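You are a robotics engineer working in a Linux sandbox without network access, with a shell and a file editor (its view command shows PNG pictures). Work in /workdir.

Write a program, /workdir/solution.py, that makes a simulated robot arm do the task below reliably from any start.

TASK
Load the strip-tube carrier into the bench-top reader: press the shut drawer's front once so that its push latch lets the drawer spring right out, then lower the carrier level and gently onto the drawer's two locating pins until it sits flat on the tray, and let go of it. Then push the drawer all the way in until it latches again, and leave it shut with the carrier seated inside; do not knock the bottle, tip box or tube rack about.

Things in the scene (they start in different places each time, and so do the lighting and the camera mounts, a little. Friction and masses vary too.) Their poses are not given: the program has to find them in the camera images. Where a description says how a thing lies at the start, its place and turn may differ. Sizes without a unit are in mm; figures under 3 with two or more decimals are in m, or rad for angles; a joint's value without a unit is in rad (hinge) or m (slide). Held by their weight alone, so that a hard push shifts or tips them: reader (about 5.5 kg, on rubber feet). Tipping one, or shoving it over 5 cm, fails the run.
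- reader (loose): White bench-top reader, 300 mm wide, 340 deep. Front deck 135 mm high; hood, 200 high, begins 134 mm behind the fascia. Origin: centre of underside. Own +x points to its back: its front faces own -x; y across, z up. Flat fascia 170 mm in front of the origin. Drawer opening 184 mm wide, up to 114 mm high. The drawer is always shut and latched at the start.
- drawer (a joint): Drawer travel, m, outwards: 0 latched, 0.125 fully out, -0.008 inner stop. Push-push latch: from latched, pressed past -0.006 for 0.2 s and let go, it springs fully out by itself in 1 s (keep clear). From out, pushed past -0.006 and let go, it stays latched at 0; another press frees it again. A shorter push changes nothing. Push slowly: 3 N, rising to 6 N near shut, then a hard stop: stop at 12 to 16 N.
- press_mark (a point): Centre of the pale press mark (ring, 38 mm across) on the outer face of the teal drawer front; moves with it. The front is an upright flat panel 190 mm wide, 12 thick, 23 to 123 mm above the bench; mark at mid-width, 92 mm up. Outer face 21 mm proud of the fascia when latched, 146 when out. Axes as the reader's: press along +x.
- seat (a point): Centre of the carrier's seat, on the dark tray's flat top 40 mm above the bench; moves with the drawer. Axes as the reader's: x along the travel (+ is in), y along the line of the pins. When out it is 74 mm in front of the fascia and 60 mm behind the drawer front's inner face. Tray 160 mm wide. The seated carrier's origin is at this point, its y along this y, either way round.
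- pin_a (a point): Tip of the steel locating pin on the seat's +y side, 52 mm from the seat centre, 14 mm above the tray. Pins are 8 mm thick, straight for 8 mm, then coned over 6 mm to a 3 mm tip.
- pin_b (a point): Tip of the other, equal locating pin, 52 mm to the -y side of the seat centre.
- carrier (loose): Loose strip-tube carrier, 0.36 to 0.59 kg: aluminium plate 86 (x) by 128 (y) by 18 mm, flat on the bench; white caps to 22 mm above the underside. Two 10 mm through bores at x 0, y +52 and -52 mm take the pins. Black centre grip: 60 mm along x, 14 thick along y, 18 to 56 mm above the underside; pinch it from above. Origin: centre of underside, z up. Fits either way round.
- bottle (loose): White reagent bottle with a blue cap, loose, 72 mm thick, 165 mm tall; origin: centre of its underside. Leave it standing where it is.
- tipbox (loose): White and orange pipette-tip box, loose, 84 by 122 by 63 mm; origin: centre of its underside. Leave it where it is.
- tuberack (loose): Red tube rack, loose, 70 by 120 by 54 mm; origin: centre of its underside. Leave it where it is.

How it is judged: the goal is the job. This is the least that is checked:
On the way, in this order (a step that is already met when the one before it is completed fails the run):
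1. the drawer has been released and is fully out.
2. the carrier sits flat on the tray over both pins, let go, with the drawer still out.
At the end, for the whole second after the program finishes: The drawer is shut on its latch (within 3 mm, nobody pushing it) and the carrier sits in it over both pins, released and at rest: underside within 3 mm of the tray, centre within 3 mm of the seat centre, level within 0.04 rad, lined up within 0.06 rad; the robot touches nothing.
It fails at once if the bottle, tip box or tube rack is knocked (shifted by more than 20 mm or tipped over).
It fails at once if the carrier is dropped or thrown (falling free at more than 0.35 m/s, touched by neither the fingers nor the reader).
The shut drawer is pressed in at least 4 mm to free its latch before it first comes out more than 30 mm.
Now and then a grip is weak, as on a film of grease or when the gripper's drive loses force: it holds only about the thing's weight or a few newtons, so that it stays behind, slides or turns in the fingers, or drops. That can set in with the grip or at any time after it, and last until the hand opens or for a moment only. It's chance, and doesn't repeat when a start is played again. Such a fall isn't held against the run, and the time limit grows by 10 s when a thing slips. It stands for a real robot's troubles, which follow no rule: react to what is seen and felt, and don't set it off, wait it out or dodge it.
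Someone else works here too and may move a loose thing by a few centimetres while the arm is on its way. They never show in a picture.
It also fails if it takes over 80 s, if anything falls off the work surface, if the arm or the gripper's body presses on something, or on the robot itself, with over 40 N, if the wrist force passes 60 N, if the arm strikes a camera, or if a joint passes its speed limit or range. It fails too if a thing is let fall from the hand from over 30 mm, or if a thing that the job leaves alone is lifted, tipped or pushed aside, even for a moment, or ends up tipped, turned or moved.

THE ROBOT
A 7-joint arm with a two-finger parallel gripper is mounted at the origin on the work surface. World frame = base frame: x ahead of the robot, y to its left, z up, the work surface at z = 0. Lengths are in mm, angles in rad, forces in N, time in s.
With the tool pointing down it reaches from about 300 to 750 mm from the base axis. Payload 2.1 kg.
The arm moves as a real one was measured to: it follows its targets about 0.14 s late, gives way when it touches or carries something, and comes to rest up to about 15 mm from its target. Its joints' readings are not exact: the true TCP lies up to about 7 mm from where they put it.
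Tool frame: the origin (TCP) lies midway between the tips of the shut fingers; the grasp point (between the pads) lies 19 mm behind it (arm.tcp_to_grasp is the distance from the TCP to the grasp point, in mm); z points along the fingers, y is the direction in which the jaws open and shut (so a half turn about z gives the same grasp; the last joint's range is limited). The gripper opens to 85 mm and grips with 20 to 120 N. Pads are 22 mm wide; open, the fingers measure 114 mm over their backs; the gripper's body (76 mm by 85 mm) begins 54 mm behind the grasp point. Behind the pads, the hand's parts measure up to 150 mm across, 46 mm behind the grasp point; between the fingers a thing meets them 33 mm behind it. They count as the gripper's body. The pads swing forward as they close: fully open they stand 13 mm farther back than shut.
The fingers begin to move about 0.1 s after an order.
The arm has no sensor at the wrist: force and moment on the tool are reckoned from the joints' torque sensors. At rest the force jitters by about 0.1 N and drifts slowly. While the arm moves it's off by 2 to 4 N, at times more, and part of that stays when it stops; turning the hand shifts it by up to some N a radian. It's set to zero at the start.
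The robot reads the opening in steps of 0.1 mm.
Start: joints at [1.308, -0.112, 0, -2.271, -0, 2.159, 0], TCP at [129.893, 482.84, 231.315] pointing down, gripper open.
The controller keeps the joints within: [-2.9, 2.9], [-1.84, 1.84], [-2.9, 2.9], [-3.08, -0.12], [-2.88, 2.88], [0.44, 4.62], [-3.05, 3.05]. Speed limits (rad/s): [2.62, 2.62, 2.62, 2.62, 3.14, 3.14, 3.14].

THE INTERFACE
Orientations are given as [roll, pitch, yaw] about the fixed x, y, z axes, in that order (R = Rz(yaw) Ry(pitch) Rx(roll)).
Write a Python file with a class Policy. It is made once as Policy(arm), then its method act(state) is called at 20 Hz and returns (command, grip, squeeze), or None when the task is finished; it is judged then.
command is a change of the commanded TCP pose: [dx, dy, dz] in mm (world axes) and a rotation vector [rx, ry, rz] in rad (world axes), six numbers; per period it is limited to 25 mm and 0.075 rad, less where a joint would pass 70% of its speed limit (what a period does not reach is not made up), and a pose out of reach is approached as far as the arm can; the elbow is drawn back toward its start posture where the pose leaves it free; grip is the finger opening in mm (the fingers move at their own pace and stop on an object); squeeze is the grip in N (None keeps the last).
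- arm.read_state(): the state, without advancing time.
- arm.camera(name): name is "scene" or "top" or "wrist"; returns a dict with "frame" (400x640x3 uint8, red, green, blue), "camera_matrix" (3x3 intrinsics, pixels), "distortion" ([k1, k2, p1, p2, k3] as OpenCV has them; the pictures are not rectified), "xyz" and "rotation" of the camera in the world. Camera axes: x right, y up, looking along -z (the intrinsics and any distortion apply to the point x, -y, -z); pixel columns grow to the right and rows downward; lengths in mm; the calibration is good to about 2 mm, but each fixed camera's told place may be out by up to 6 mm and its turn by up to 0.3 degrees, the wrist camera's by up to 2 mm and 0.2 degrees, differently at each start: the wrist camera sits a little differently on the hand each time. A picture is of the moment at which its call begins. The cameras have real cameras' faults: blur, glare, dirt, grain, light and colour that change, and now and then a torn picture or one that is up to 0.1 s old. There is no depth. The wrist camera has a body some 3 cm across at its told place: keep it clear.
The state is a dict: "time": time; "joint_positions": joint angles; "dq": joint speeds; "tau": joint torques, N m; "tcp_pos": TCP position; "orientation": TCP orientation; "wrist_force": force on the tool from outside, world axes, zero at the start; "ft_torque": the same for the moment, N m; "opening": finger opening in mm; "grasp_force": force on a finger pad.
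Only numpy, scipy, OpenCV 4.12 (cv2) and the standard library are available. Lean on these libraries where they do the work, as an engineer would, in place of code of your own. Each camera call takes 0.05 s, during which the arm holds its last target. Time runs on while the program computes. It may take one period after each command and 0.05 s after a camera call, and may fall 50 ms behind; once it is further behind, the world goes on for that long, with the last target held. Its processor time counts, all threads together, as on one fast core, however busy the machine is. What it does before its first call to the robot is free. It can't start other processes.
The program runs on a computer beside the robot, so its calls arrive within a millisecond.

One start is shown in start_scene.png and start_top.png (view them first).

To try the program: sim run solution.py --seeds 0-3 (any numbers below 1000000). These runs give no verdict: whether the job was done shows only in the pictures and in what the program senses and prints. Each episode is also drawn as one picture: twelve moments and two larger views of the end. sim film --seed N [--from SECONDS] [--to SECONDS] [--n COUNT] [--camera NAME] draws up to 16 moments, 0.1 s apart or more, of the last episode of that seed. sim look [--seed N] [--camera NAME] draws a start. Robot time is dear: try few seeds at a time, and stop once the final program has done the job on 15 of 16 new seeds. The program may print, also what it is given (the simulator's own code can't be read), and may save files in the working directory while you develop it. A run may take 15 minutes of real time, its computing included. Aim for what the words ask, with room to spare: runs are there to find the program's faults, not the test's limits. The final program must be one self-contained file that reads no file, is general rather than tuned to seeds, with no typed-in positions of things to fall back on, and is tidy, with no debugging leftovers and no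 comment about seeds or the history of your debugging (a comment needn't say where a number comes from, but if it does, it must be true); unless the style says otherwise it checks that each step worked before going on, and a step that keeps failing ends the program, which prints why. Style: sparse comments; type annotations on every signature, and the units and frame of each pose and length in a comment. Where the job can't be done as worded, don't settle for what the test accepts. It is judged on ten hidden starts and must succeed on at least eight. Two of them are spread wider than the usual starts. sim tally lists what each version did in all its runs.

View /workdir/start_scene.png

View /workdir/start_top.png

```bash
cd /workdir; ls -la; sim --help; sim run --help; sim look --help; sim film --help; nproc; python3 -c "import cv2,scipy,sys;print(cv2.__version__,scipy.__version__,sys.version)"
```

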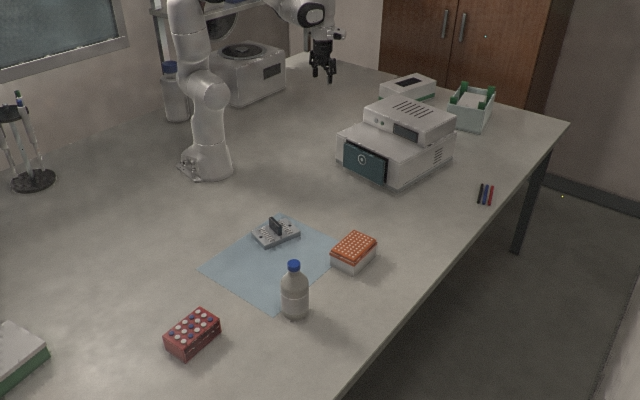

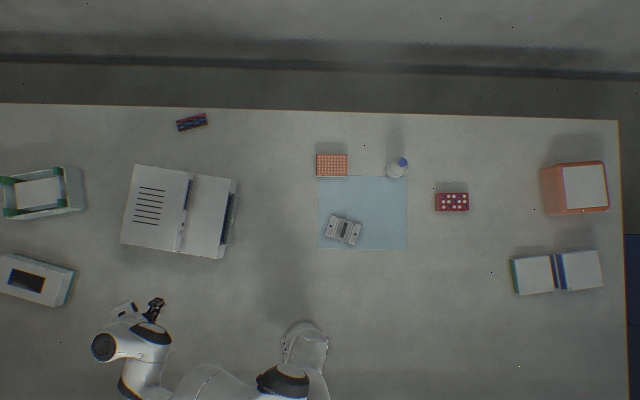

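```text
total 640
drwxr-xr-x  3 agent agent   4096 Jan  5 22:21 .
drwxr-xr-x 23 root  root    4096 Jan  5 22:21 ..
drwxr-xr-x  2 agent agent   4096 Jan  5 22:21 pics
-rw-r--r--  1 agent agent 332110 Jan  1  1970 start_scene.png
-rw-r--r--  1 agent agent 304926 Jan  1  1970 start_top.png
usage: sim [-h] {run,look,film,tally} ...

positional arguments:
  {run,look,film,tally}

options:
  -h, --help            show this help message and exit
usage: sim run [-h] [--seeds SEEDS] [--film] program

positional arguments:
  program

options:
  -h, --help     show this help message and exit
  --seeds SEEDS
  --film
usage: sim look [-h] [--seed SEED] [--camera CAMERA]

options:
  -h, --help       show this help message and exit
  --seed SEED
  --camera CAMERA
usage: sim film [-h] [--seed SEED] [--from START] [--to STOP] [--n N]
                [--camera CAMERA]

options:
  -h, --help       show this help message and exit
  --seed SEED
  --from START
  --to STOP
  --n N
  --camera CAMERA
4
4.12.0 1.16.1 3.13.15 (main, Aug  5 2026, 12:25:43) [GCC 15.3.0]
```

```bash
cd /workdir; for s in 0 1 2 3 4 5 6 7 8 9 10 11; do sim look --seed $s --camera top; done; sim look --seed 0 --camera wrist; sim look --seed 1; ls pics; sim tally
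```

```text
picture: /workdir/pics/look_1.png
picture: /workdir/pics/look_2.png
picture: /workdir/pics/look_3.png
picture: /workdir/pics/look_4.png
picture: /workdir/pics/look_5.png
picture: /workdir/pics/look_6.png
picture: /workdir/pics/look_7.png
picture: /workdir/pics/look_8.png
picture: /workdir/pics/look_9.png
picture: /workdir/pics/look_10.png
picture: /workdir/pics/look_11.png
picture: /workdir/pics/look_12.png
picture: /workdir/pics/look_13.png
picture: /workdir/pics/look_14.png
look_1.png
look_10.png
look_11.png
look_12.png
look_13.png
look_14.png
look_2.png
look_3.png
look_4.png
look_5.png
look_6.png
look_7.png
look_8.png
look_9.png
no runs yet
```

```bash
cd /workdir; python3 -c "
import cv2,numpy as np
im=[cv2.imread(f'pics/look_{i}.png') for i in range(1,13)]
print(im[0].shape)
cv2.imwrite('m.png',np.vstack([np.hstack(im[i:i+3]) for i in range(0,12,3)]))"
```

View /workdir/m.png

View /workdir/pics/look_13.png

View /workdir/pics/look_14.png

```text
(400, 640, 3)
```

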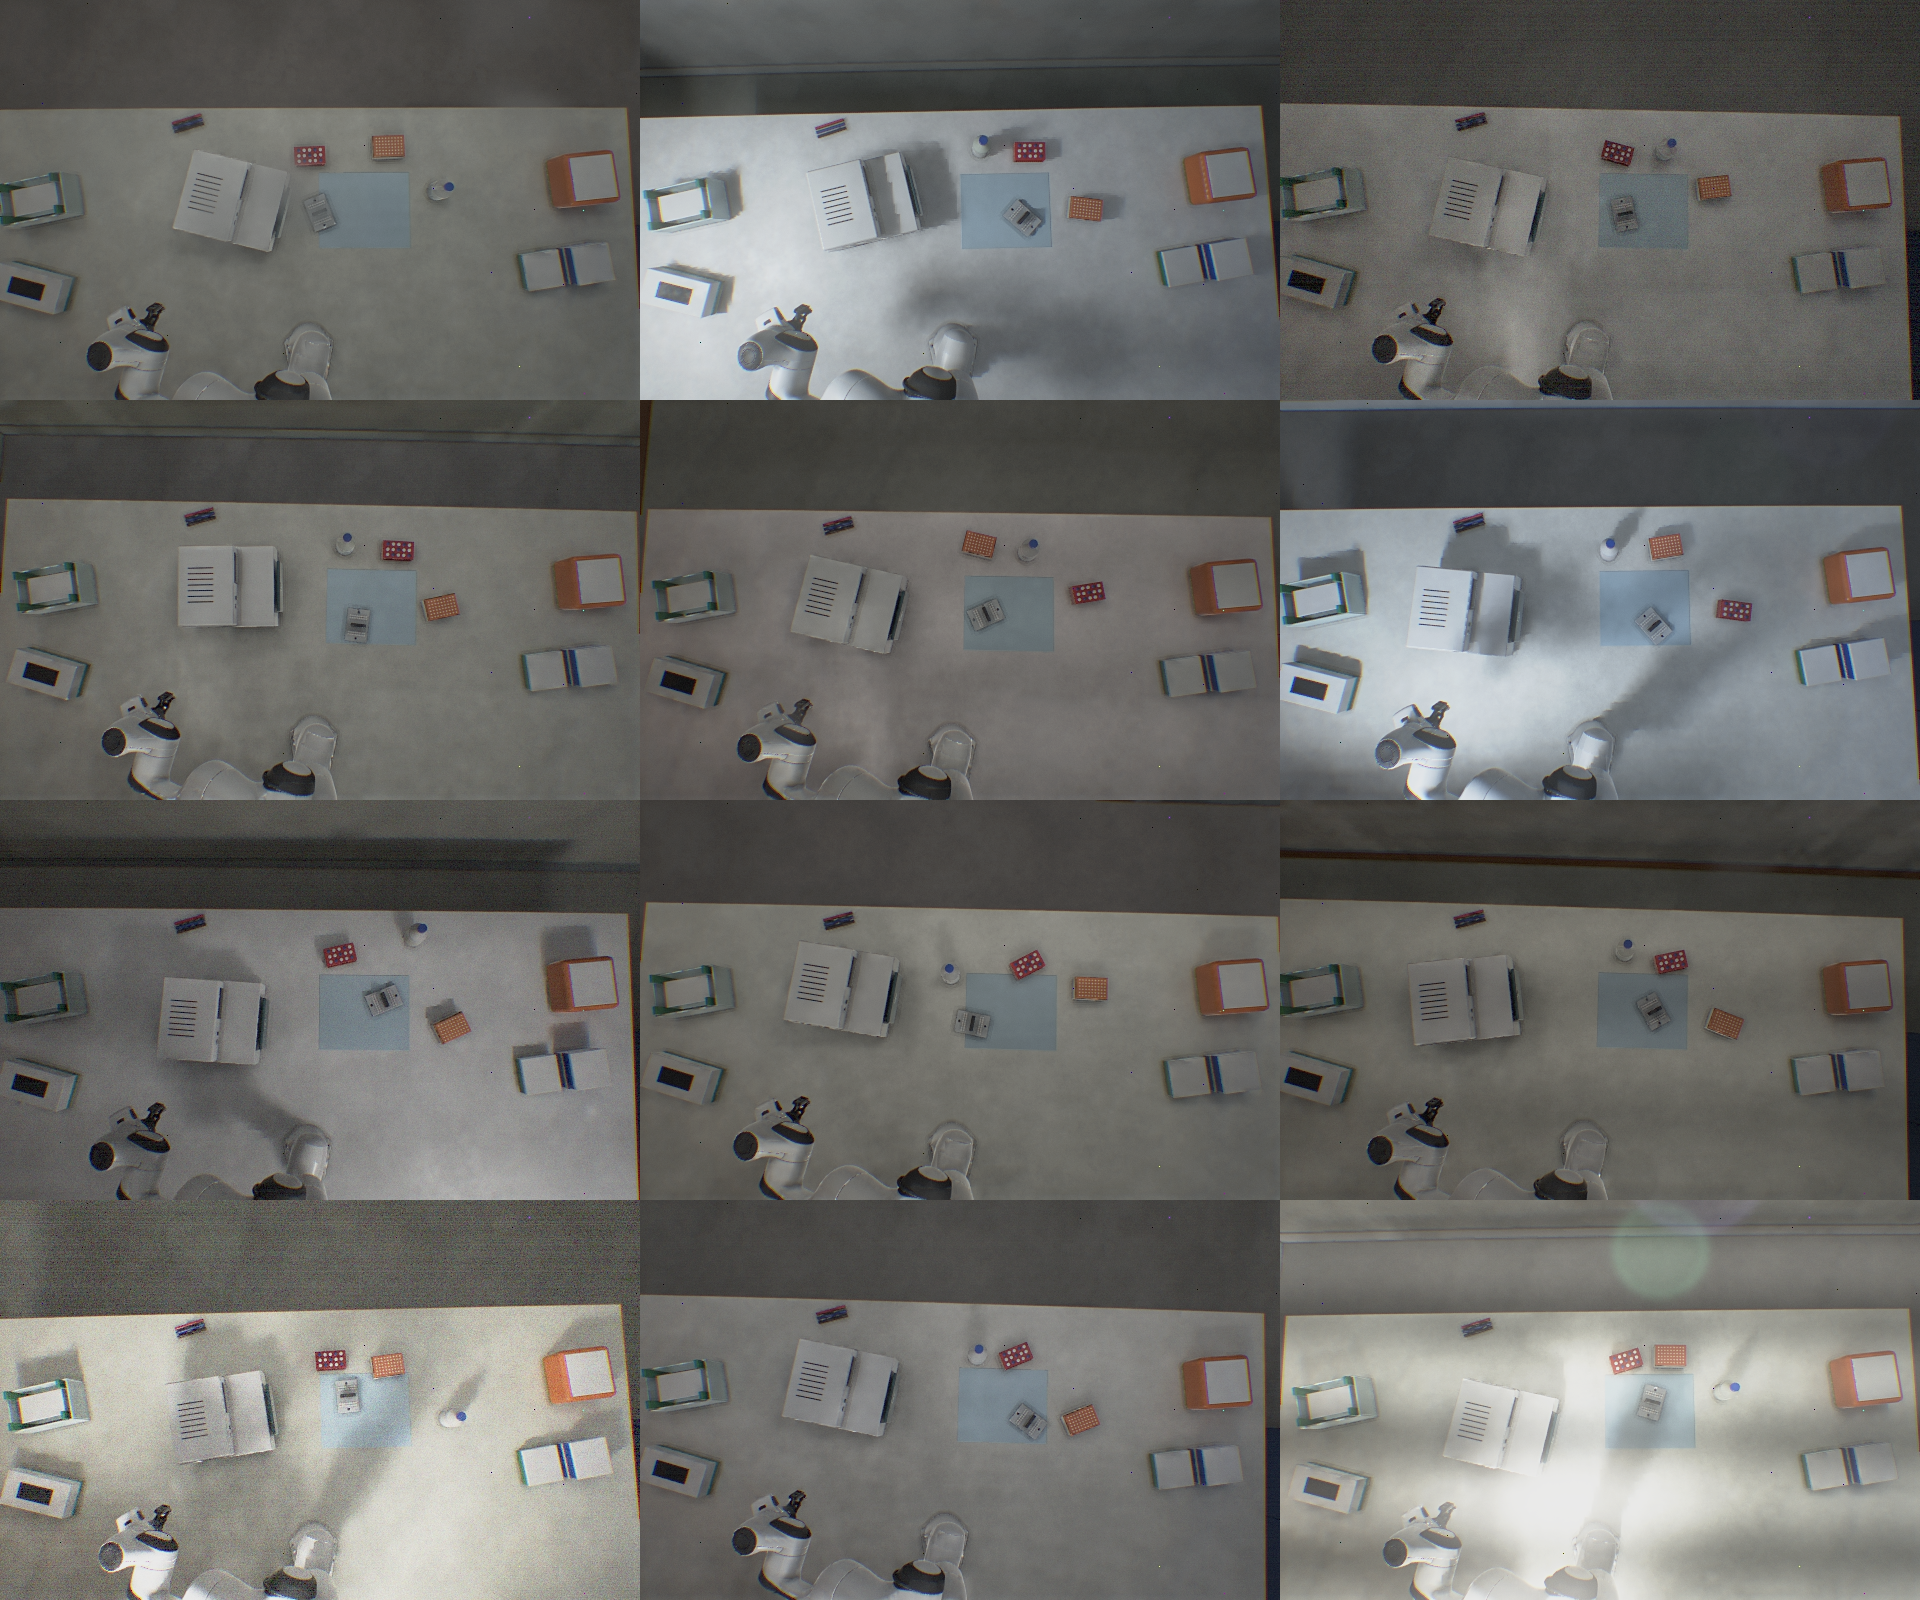

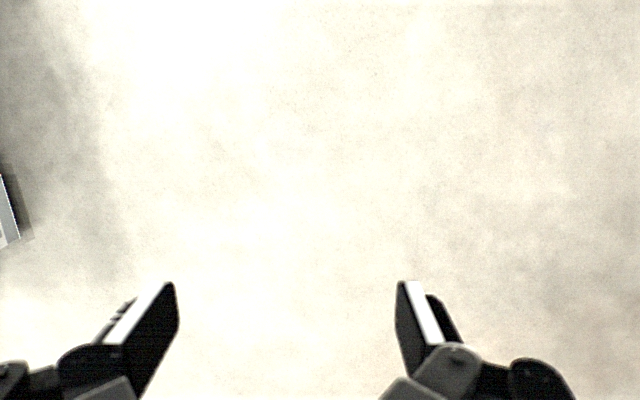

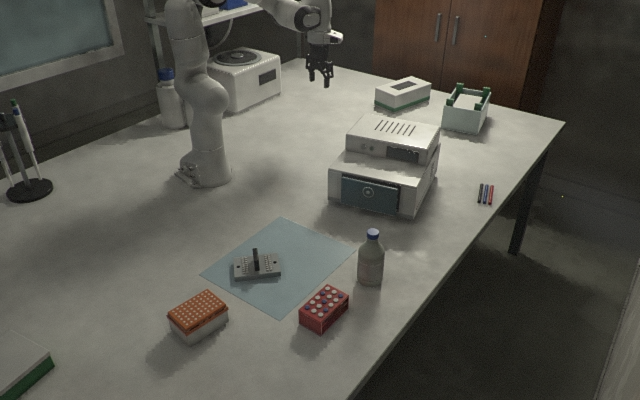

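```bash
cd /workdir; mkdir -p data; cat > p0.py <<'E'
import pickle,os,numpy as np,time
np.set_printoptions(precision=3,suppress=True)
class Policy:
    def __init__(s,arm): s.arm=arm
    def act(s,st):
        d={'st':st}
        for c in('top','scene','wrist'):
            d[c]=[s.arm.camera(c) for i in range(3 if c!='wrist' else 1)]
            print(c,{k:np.array(v) for k,v in d[c][0].items() if k!='frame'})
        print(st, s.arm.tcp_to_grasp, [a for a in dir(s.arm) if a[0]!='_'])
        n=f'data/s_{time.time_ns()}.pkl';print(n)
        pickle.dump(d,open(n,'wb'))
E
time sim run p0.py --seeds 0-11 > p0.log; head -70 p0.log; grep -E "data/|seed" p0.log; ls data
```

```text
seed 0: ran (1.65 s)
  peaks (forces smoothed over 0.04 s; joint_speed as a share of its limit): {'wrist_N': 0.02, 'joint_speed': 0.0}
  printed:
    top {'camera_matrix': array([[386.422,   0.   , 321.1  ],
           [  0.   , 386.561, 199.578],
           [  0.   ,   0.   ,   1.   ]]), 'distortion': array([ 0.009, -0.057, -0.   ,  0.   ,  0.038]), 'xyz': array([ 437.773,  -46.376, 1529.538]), 'rotation': array([ 0.076, -0.001, -1.578])}
    scene {'camera_matrix': array([[507.333,   0.   , 325.722],
           [  0.   , 507.333, 213.278],
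           [  0.   ,   0.   ,   1.   ]]), 'distortion': array([-0.019,  0.   ,  0.   ,  0.   ,  0.   ]), 'xyz': array([ 1277.315, -1045.332,   994.942]), 'rotation': array([ 0.94 , -0.001,  0.633])}
    wrist {'camera_matrix': array([[386.78,   0.  , 323.41],
           [  0.  , 386.3 , 203.35],
           [  0.  ,   0.  ,   1.  ]]), 'distortion': array([-0.055,  0.065,  0.   ,  0.   , -0.021]), 'xyz': array([ 95.306, 406.507, 373.53 ]), 'rotation': array([-0.329, -0.002,  2.877])}
    {'time': 0.0, 'joint_positions': array([ 1.308, -0.111, -0.001, -2.27 , -0.   ,  2.159,  0.   ]), 'dq': array([-0.001, -0.   , -0.001,  0.   ,  0.   ,  0.001, -0.   ]), 'tau': array([  0.137, -26.981,   0.125,  22.822,   0.658,   2.398,  -0.039]), 'tcp_pos': array([130.495, 482.835, 231.325]), 'orientation': array([-3.141,  0.   ,  1.307]), 'wrist_force': array([0., 0., 0.]), 'ft_torque': array([-0.002, -0.001, -0.003]), 'grasp_force': 0.0, 'opening': 85.426} 18.700000000000003 ['Unreachable', 'camera', 'read_state', 'tcp_to_grasp']
    data/s_1799187829180263473.pkl
seed 1: ran (1.65 s)
  peaks (forces smoothed over 0.04 s; joint_speed as a share of its limit): {'wrist_N': 0.02, 'joint_speed': 0.0}
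  printed:
    top {'camera_matrix': array([[386.422,   0.   , 321.1  ],
           [  0.   , 386.561, 199.578],
           [  0.   ,   0.   ,   1.   ]]), 'distortion': array([ 0.009, -0.057, -0.   ,  0.   ,  0.038]), 'xyz': array([ 420.267,  -35.804, 1550.598]), 'rotation': array([ 0.084,  0.003, -1.591])}
    scene {'camera_matrix': array([[507.333,   0.   , 325.722],
           [  0.   , 507.333, 213.278],
           [  0.   ,   0.   ,   1.   ]]), 'distortion': array([-0.019,  0.   ,  0.   ,  0.   ,  0.   ]), 'xyz': array([ 1280.109, -1066.746,   956.567]), 'rotation': array([ 0.966, -0.008,  0.626])}
    wrist {'camera_matrix': array([[386.78,   0.  , 323.41],
           [  0.  , 386.3 , 203.35],
           [  0.  ,   0.  ,   1.  ]]), 'distortion': array([-0.055,  0.065,  0.   ,  0.   , -0.021]), 'xyz': array([ 95.307, 406.506, 373.532]), 'rotation': array([-0.329, -0.002,  2.877])}
    {'time': 0.0, 'joint_positions': array([ 1.308, -0.111, -0.001, -2.27 ,  0.   ,  2.159, -0.   ]), 'dq': array([-0.001,  0.   ,  0.   ,  0.001,  0.   ,  0.   , -0.   ]), 'tau': array([  0.138, -26.975,   0.128,  22.829,   0.663,   2.4  ,  -0.039]), 'tcp_pos': array([130.501, 482.841, 231.301]), 'orientation': array([-3.141,  0.   ,  1.307]), 'wrist_force': array([0., 0., 0.]), 'ft_torque': array([ 0.003, -0.007,  0.002]), 'grasp_force': 0.0, 'opening': 85.426} 18.700000000000003 ['Unreachable', 'camera', 'read_state', 'tcp_to_grasp']
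    data/s_1799187828840636080.pkl
seed 2: ran (1.65 s)
  peaks (forces smoothed over 0.04 s; joint_speed as a share of its limit): {'wrist_N': 0.02, 'joint_speed': 0.0}
  printed:
    top {'camera_matrix': array([[386.422,   0.   , 321.1  ],
           [  0.   , 386.561, 199.578],
           [  0.   ,   0.   ,   1.   ]]), 'distortion': array([ 0.009, -0.057, -0.   ,  0.   ,  0.038]), 'xyz': array([ 431.696,  -18.849, 1555.907]), 'rotation': array([ 0.081, -0.021, -1.556])}
    scene {'camera_matrix': array([[507.333,   0.   , 325.722],
           [  0.   , 507.333, 213.278],
           [  0.   ,   0.   ,   1.   ]]), 'distortion': array([-0.019,  0.   ,  0.   ,  0.   ,  0.   ]), 'xyz': array([ 1296.624, -1039.175,   980.711]), 'rotation': array([0.94, 0.02, 0.63])}
    wrist {'camera_matrix': array([[386.78,   0.  , 323.41],
           [  0.  , 386.3 , 203.35],
           [  0.  ,   0.  ,   1.  ]]), 'distortion': array([-0.055,  0.065,  0.   ,  0.   , -0.021]), 'xyz': array([ 95.307, 406.509, 373.536]), 'rotation': array([-0.329, -0.002,  2.877])}
    {'time': 0.0, 'joint_positions': array([ 1.308, -0.111, -0.001, -2.27 , -0.   ,  2.159,  0.   ]), 'dq': array([ 0.,  0.,  0., -0.,  0.,  0., -0.]), 'tau': array([  0.137, -26.98 ,   0.119,  22.822,   0.659,   2.398,  -0.045]), 'tcp_pos': array([130.479, 482.87 , 231.318]), 'orientation': array([-3.141, -0.   ,  1.307]), 'wrist_force': array([0., 0., 0.]), 'ft_torque': array([ 0.001,  0.004, -0.002]), 'grasp_force': 0.0, 'opening': 85.426} 18.700000000000003 ['Unreachable', 'camera', 'read_state', 'tcp_to_grasp']
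    data/s_1799187828608047077.pkl
seed 3: ran (1.65 s)
  peaks (forces smoothed over 0.04 s; joint_speed as a share of its limit): {'wrist_N': 0.02, 'joint_speed': 0.0}
  printed:
    top {'camera_matrix': array([[386.422,   0.   , 321.1  ],
           [  0.   , 386.561, 199.578],
           [  0.   ,   0.   ,   1.   ]]), 'distortion': array([ 0.009, -0.057, -0.   ,  0.   ,  0.038]), 'xyz': array([ 444.726,  -35.647, 1556.817]), 'rotation': array([ 0.057,  0.006, -1.547])}
    scene {'camera_matrix': array([[507.333,   0.   , 325.722],
           [  0.   , 507.333, 213.278],
           [  0.   ,   0.   ,   1.   ]]), 'distortion': array([-0.019,  0.   ,  0.   ,  0.   ,  0.   ]), 'xyz': array([ 1295.847, -1054.616,   981.986]), 'rotation': array([0.94 , 0.005, 0.637])}
    wrist {'camera_matrix': array([[386.78,   0.  , 323.41],
           [  0.  , 386.3 , 203.35],
           [  0.  ,   0.  ,   1.  ]]), 'distortion': array([-0.055,  0.065,  0.   ,  0.   , -0.021]), 'xyz': array([ 95.307, 406.507, 373.531]), 'rotation': array([-0.329, -0.002,  2.877])}
    {'time': 0.0, 'joint_positions': array([ 1.308, -0.111, -0.001, -2.27 ,  0.   ,  2.159,  0.   ]), 'dq': array([ 0.   ,  0.   , -0.   , -0.   , -0.   , -0.   , -0.001]), 'tau': array([  0.143, -26.978,   0.122,  22.817,   0.659,   2.402,  -0.038]), 'tcp_pos': array([130.494, 482.851, 231.315]), 'orientation': array([-3.141,  0.   ,  1.307]), 'wrist_force': array([0., 0., 0.]), 'ft_torque': array([-0.002, -0.003, -0.004]), 'grasp_force': 0.0, 'opening': 85.426} 18.700000000000003 ['Unreachable', 'camera', 'read_state', 'tcp_to_grasp']
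    data/s_1799187828437671083.pkl
seed 4: ran (1.65 s)
  peaks (forces smoothed over 0.04 s; joint_speed as a share of its limit): {'wrist_N': 0.02, 'joint_speed': 0.0}
  printed:
    top {'camera_matrix': array([[386.422,   0.   , 321.1  ],
           [  0.   , 386.561, 199.578],
           [  0.   ,   0.   ,   1.   ]]), 'distortion': array([ 0.009, -0.057, -0.   ,  0.   ,  0.038]), 'xyz': array([ 421.323,  -48.907, 1553.987]), 'rotation': array([ 0.087,  0.012, -1.559])}
    scene {'camera_matrix': array([[507.333,   0.   , 325.722],
           [  0.   , 507.333, 213.278],
           [  0.   ,   0.   ,   1.   ]]), 'distortion': array([-0.019,  0.   ,  0.   ,  0.   ,  0.   ]), 'xyz': array([ 1293.419, -1029.533,   981.626]), 'rotation': array([0.957, 0.01 , 0.645])}
    wrist {'camera_matrix': array([[386.78,   0.  , 323.41],
           [  0.  , 386.3 , 203.35],
           [  0.  ,   0.  ,   1.  ]]), 'distortion': array([-0.055,  0.065,  0.   ,  0.   , -0.021]), 'xyz': array([ 95.307, 406.505, 373.532]), 'rotation': array([-0.329, -0.002,  2.877])}
    {'time': 0.0, 'joint_positions': array([ 1.308, -0.111, -0.001, -2.27 ,  0.   ,  2.159, -0.   ]), 'dq': array([-0.   , -0.   , -0.001,  0.   ,  0.   , -0.   , -0.001]), 'tau': array([  0.139, -26.985,   0.12 ,  22.823,   0.656,   2.406,  -0.047]), 'tcp_pos': array([130.494, 482.862, 231.324]), 'orientation': array([-3.141,  0.   ,  1.307]), 'wrist_force': array([0., 0., 0.]), 'ft_torque': array([ 0.008, -0.006,  0.008]), 'grasp_force': 0.0, 'opening': 85.426} 18.700000000000003 ['Unreachable', 'camera', 'read_state', 'tcp_to_grasp']
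    data/s_1799187834809014211.pkl
seed 0: ran (1.65 s)
    data/s_1799187829180263473.pkl
seed 1: ran (1.65 s)
    data/s_1799187828840636080.pkl
seed 2: ran (1.65 s)
    data/s_1799187828608047077.pkl
seed 3: ran (1.65 s)
    data/s_1799187828437671083.pkl
seed 4: ran (1.65 s)
    data/s_1799187834809014211.pkl
seed 5: ran (1.65 s)
    data/s_1799187835332845268.pkl
seed 6: ran (1.65 s)
    data/s_1799187835744259257.pkl
seed 7: ran (1.65 s)
    data/s_1799187835724727571.pkl
seed 8: ran (1.65 s)
    data/s_1799187841362206786.pkl
seed 9: ran (1.65 s)
    data/s_1799187841714661578.pkl
seed 10: ran (1.65 s)
    data/s_1799187842520674956.pkl
seed 11: ran (1.65 s)
    data/s_1799187842335995870.pkl
s_1799187828437671083.pkl
s_1799187828608047077.pkl
s_1799187828840636080.pkl
s_1799187829180263473.pkl
s_1799187834809014211.pkl
s_1799187835332845268.pkl
s_1799187835724727571.pkl
s_1799187835744259257.pkl
s_1799187841362206786.pkl
s_1799187841714661578.pkl
s_1799187842335995870.pkl
s_1799187842520674956.pkl

real	0m21.061s
user	0m0.030s
sys	0m0.005s
```

```bash
cd /workdir; i=0; for f in $(grep data/ p0.log); do mv $f data/start_$i.pkl; i=$((i+1)); done
cat > lib.py <<'E'
import pickle,cv2,numpy as np
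from scipy.spatial.transform import Rotation as Rot
np.set_printoptions(precision=3,suppress=True,linewidth=160)
def proj(c,P):
    R=Rot.from_euler('xyz',c['rotation']).as_matrix()@np.diag([1,-1,-1])
    q=(np.asarray(P,float)-c['xyz'])@R
    x=q[...,0]/q[...,2];y=q[...,1]/q[...,2];k=c['distortion'];r=x*x+y*y
    f=1+r*(k[0]+r*(k[1]+r*k[4]));K=np.array(c['camera_matrix'])
    return np.stack([K[0,0]*x*f+K[0,2],K[1,1]*y*f+K[1,2]],-1)
def ortho(c,z,x0,x1,y0,y1,s,im=None):
    X,Y=np.meshgrid(np.arange(x1,x0,-s),np.arange(y1,y0,-s),indexing='ij')
    uv=proj(c,np.stack([X,Y,X*0+z],-1)).astype('f4')
    return cv2.remap(c['frame'] if im is None else im,uv,None,cv2.INTER_CUBIC)
def mont(im,n,f='m.png'):
    im=list(im)
    while len(im)%n: im.append(im[0]*0)
    cv2.imwrite(f,np.vstack([np.hstack(im[i:i+n]) for i in range(0,len(im),n)])[...,::-1])
E
python3 -c "
from lib import *
D=[pickle.load(open(f'data/start_{i}.pkl','rb')) for i in range(12)]
d=D[0];R=Rot.from_euler('xyz',d['st']['orientation']).as_matrix();w=d['wrist'][0]
print(R.T@(np.array(w['xyz'])-d['st']['tcp_pos']));print(R.T@Rot.from_euler('xyz',w['rotation']).as_matrix())
mont([cv2.resize(d['scene'][0]['frame'][70:350,160:480],None,fx=2,fy=2,interpolation=cv2.INTER_CUBIC) for d in D],3)
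mont([ortho(d['top'][0],20,250,850,-500,460,1.5) for d in D],3,'m2.png')
"
```

View /workdir/m.png

View /workdir/m2.png

```text
[ -82.878  -14.067 -142.196]
[[ 0.    -0.946 -0.323]
 [-1.    -0.001  0.002]
 [-0.002  0.323 -0.946]]
```

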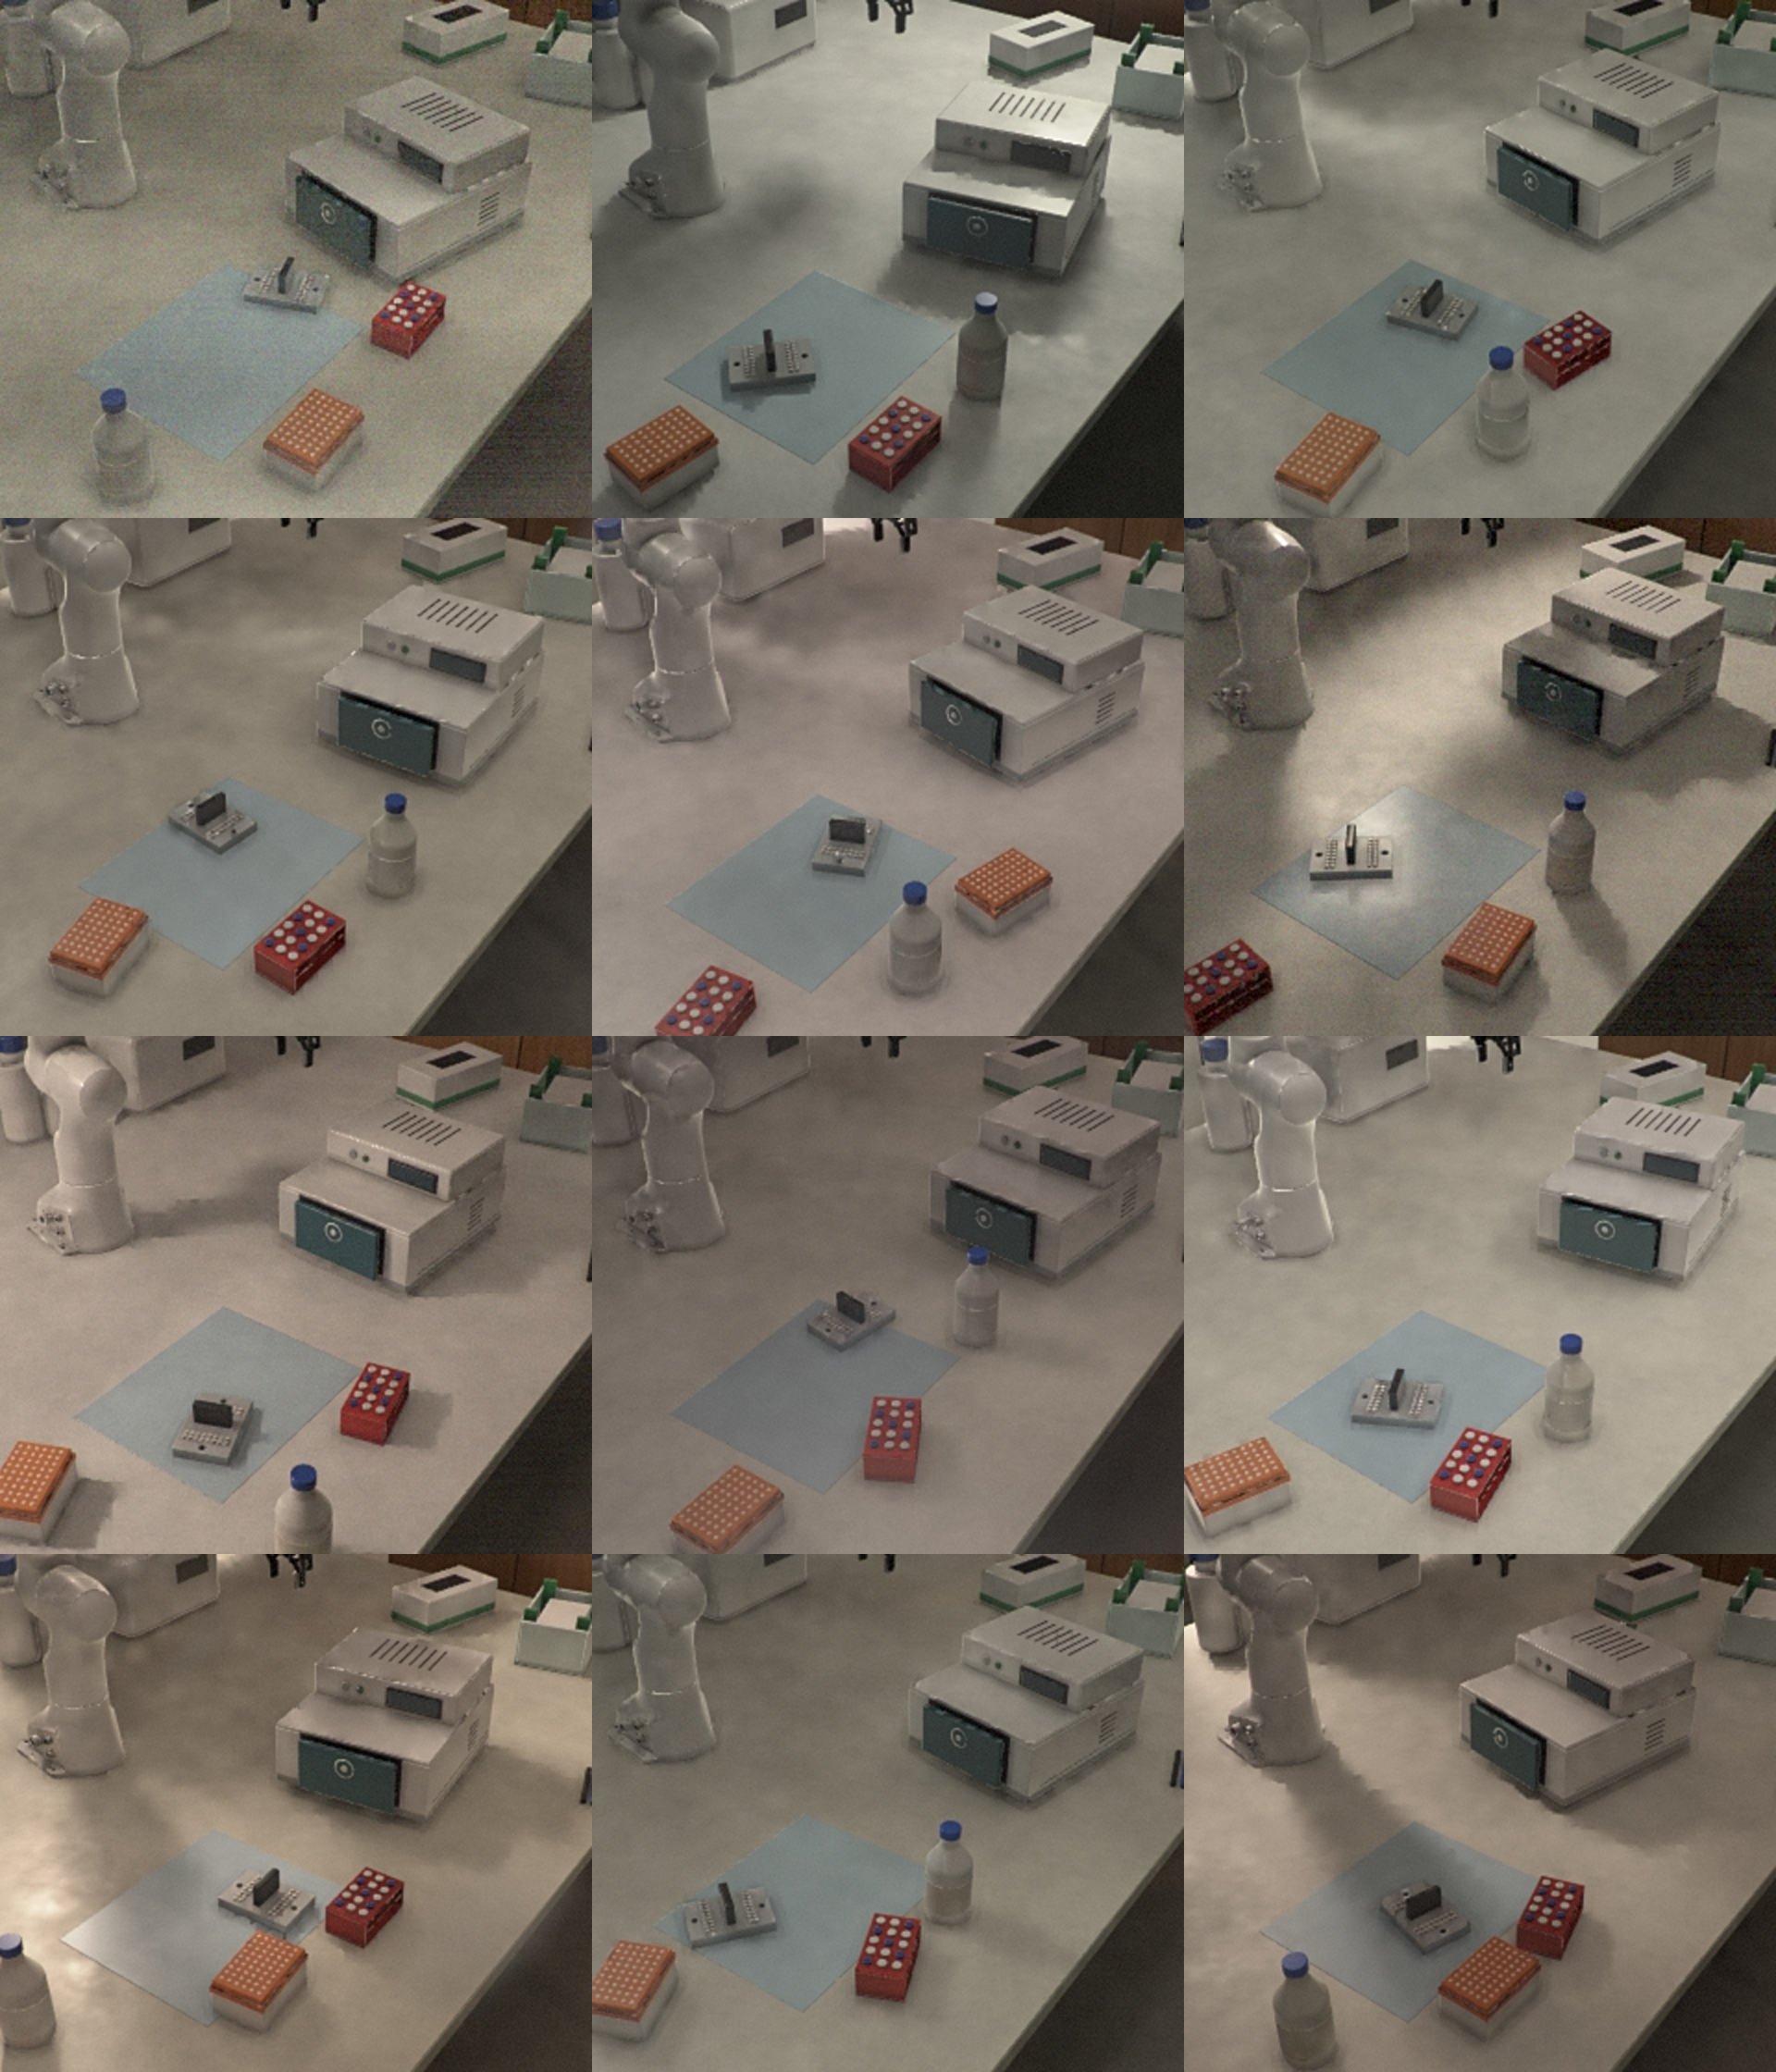

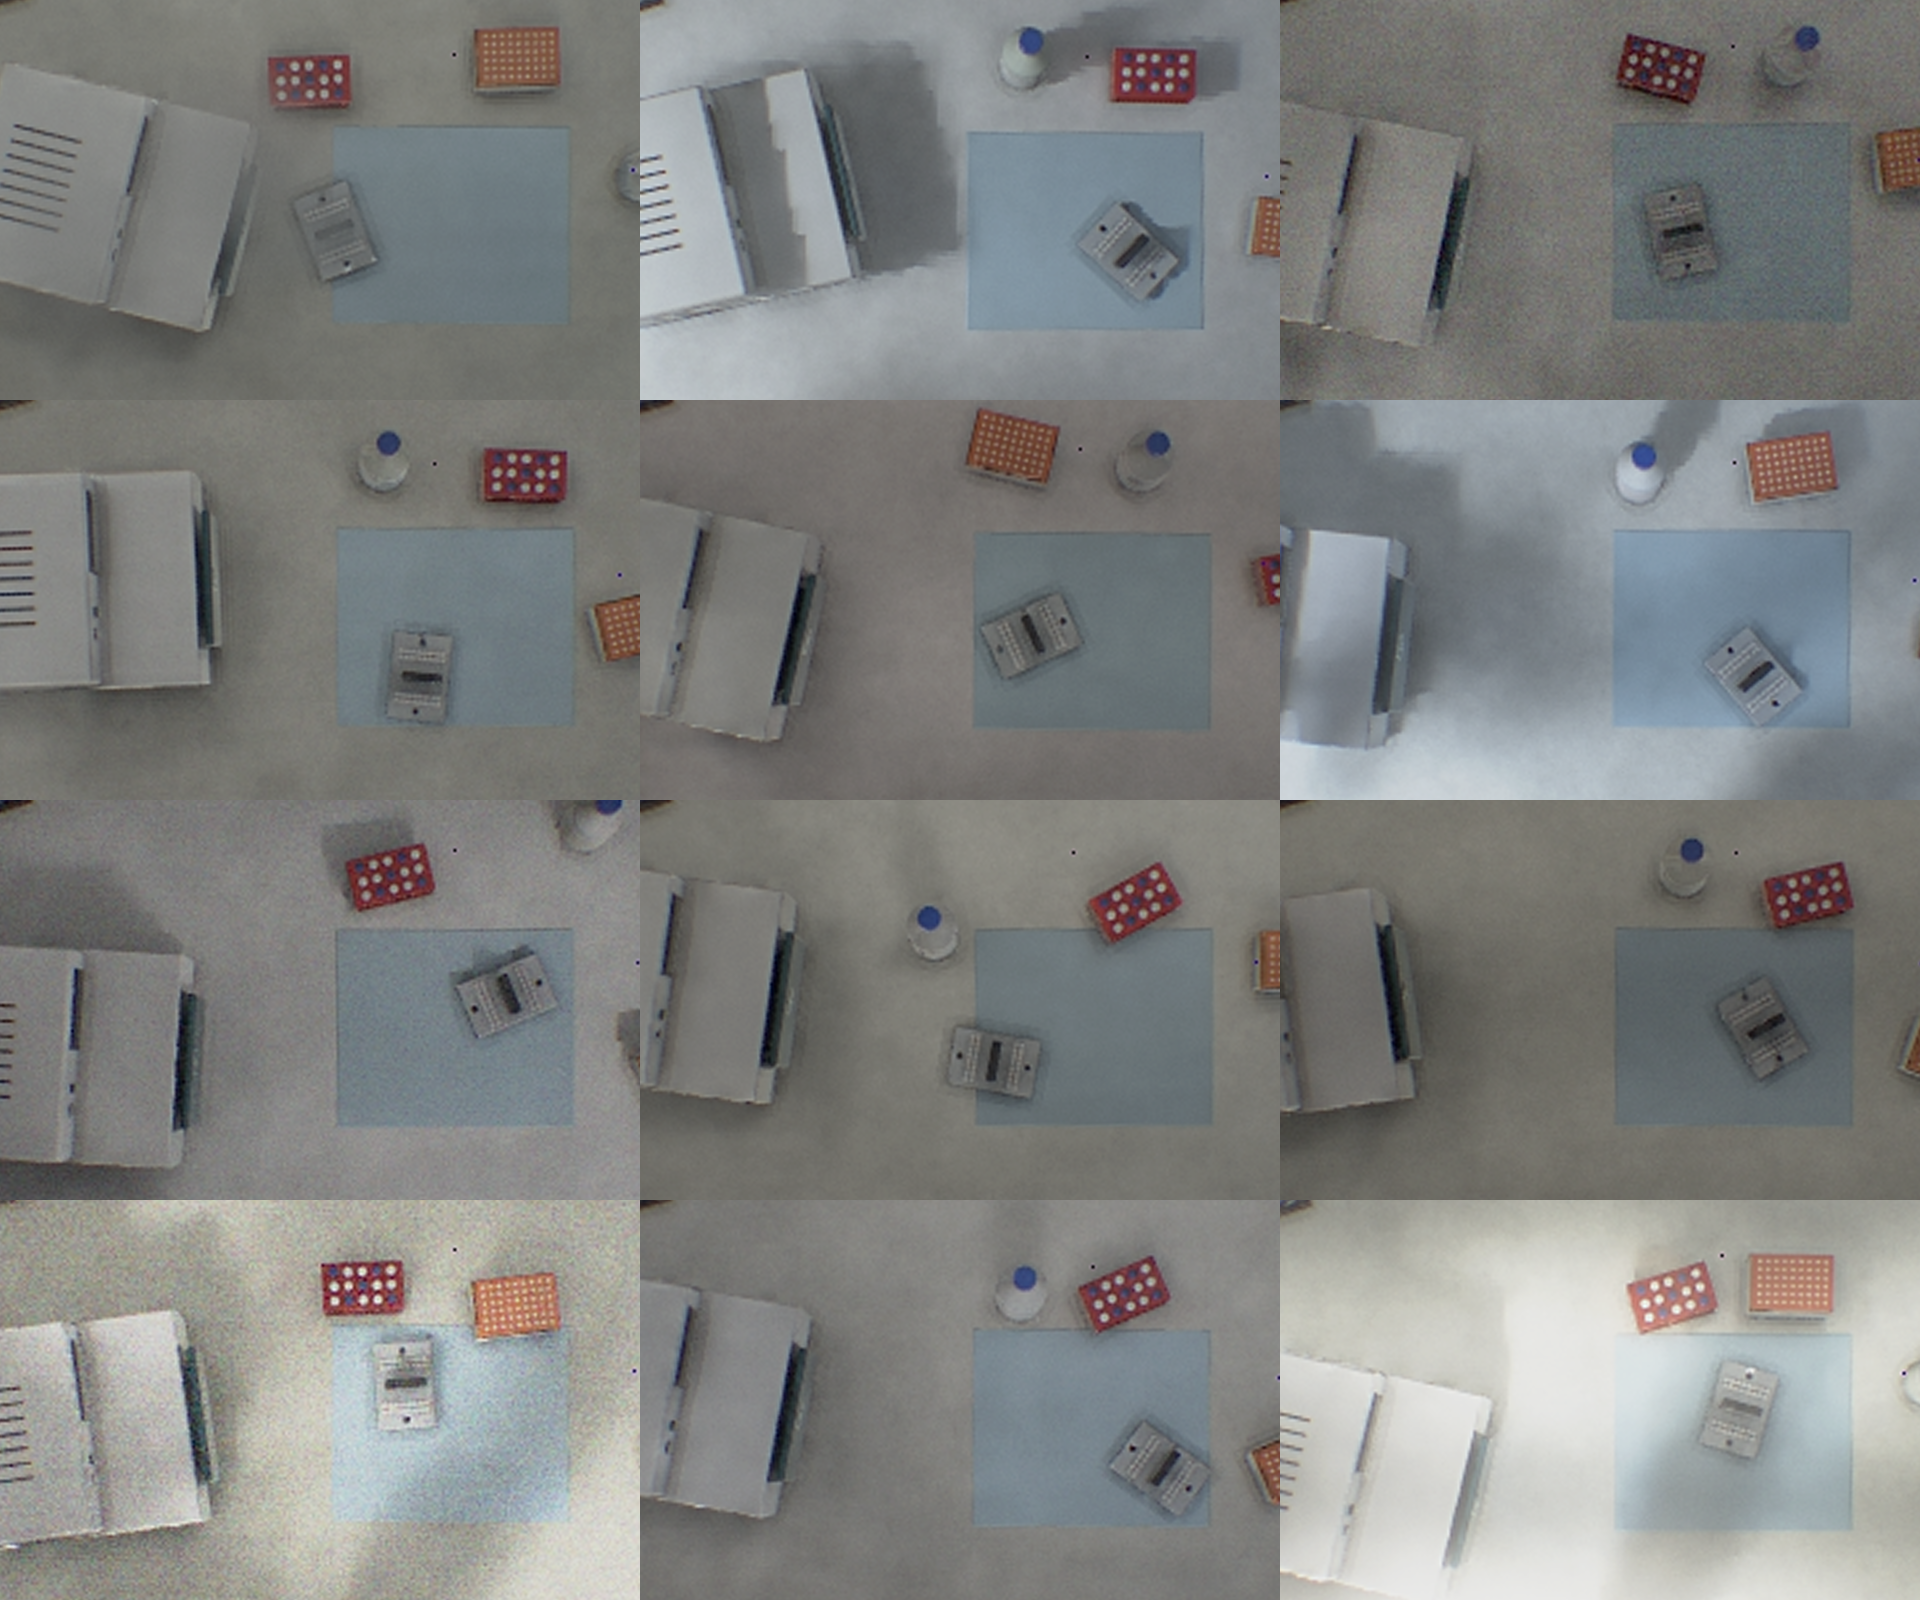

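```bash
cd /workdir; python3 -c "
from lib import *
D=[pickle.load(open(f'data/start_{i}.pkl','rb')) for i in range(12)]
o=[]
for d in D:
    f=np.median([c['frame'] for c in d['scene']],0).astype('f4')
    w=np.median(f[150:350,50:400].reshape(-1,3),0); g=cv2.GaussianBlur(f/w,(0,0),1)
    t=(np.minimum(g[...,1],g[...,2])-g[...,0])/(g.mean(2)+.1)
    o.append(cv2.applyColorMap(np.clip(t*500,0,255).astype('u1'),cv2.COLORMAP_TURBO)[...,::-1])
mont(o,3)
"
```

View /workdir/m.png

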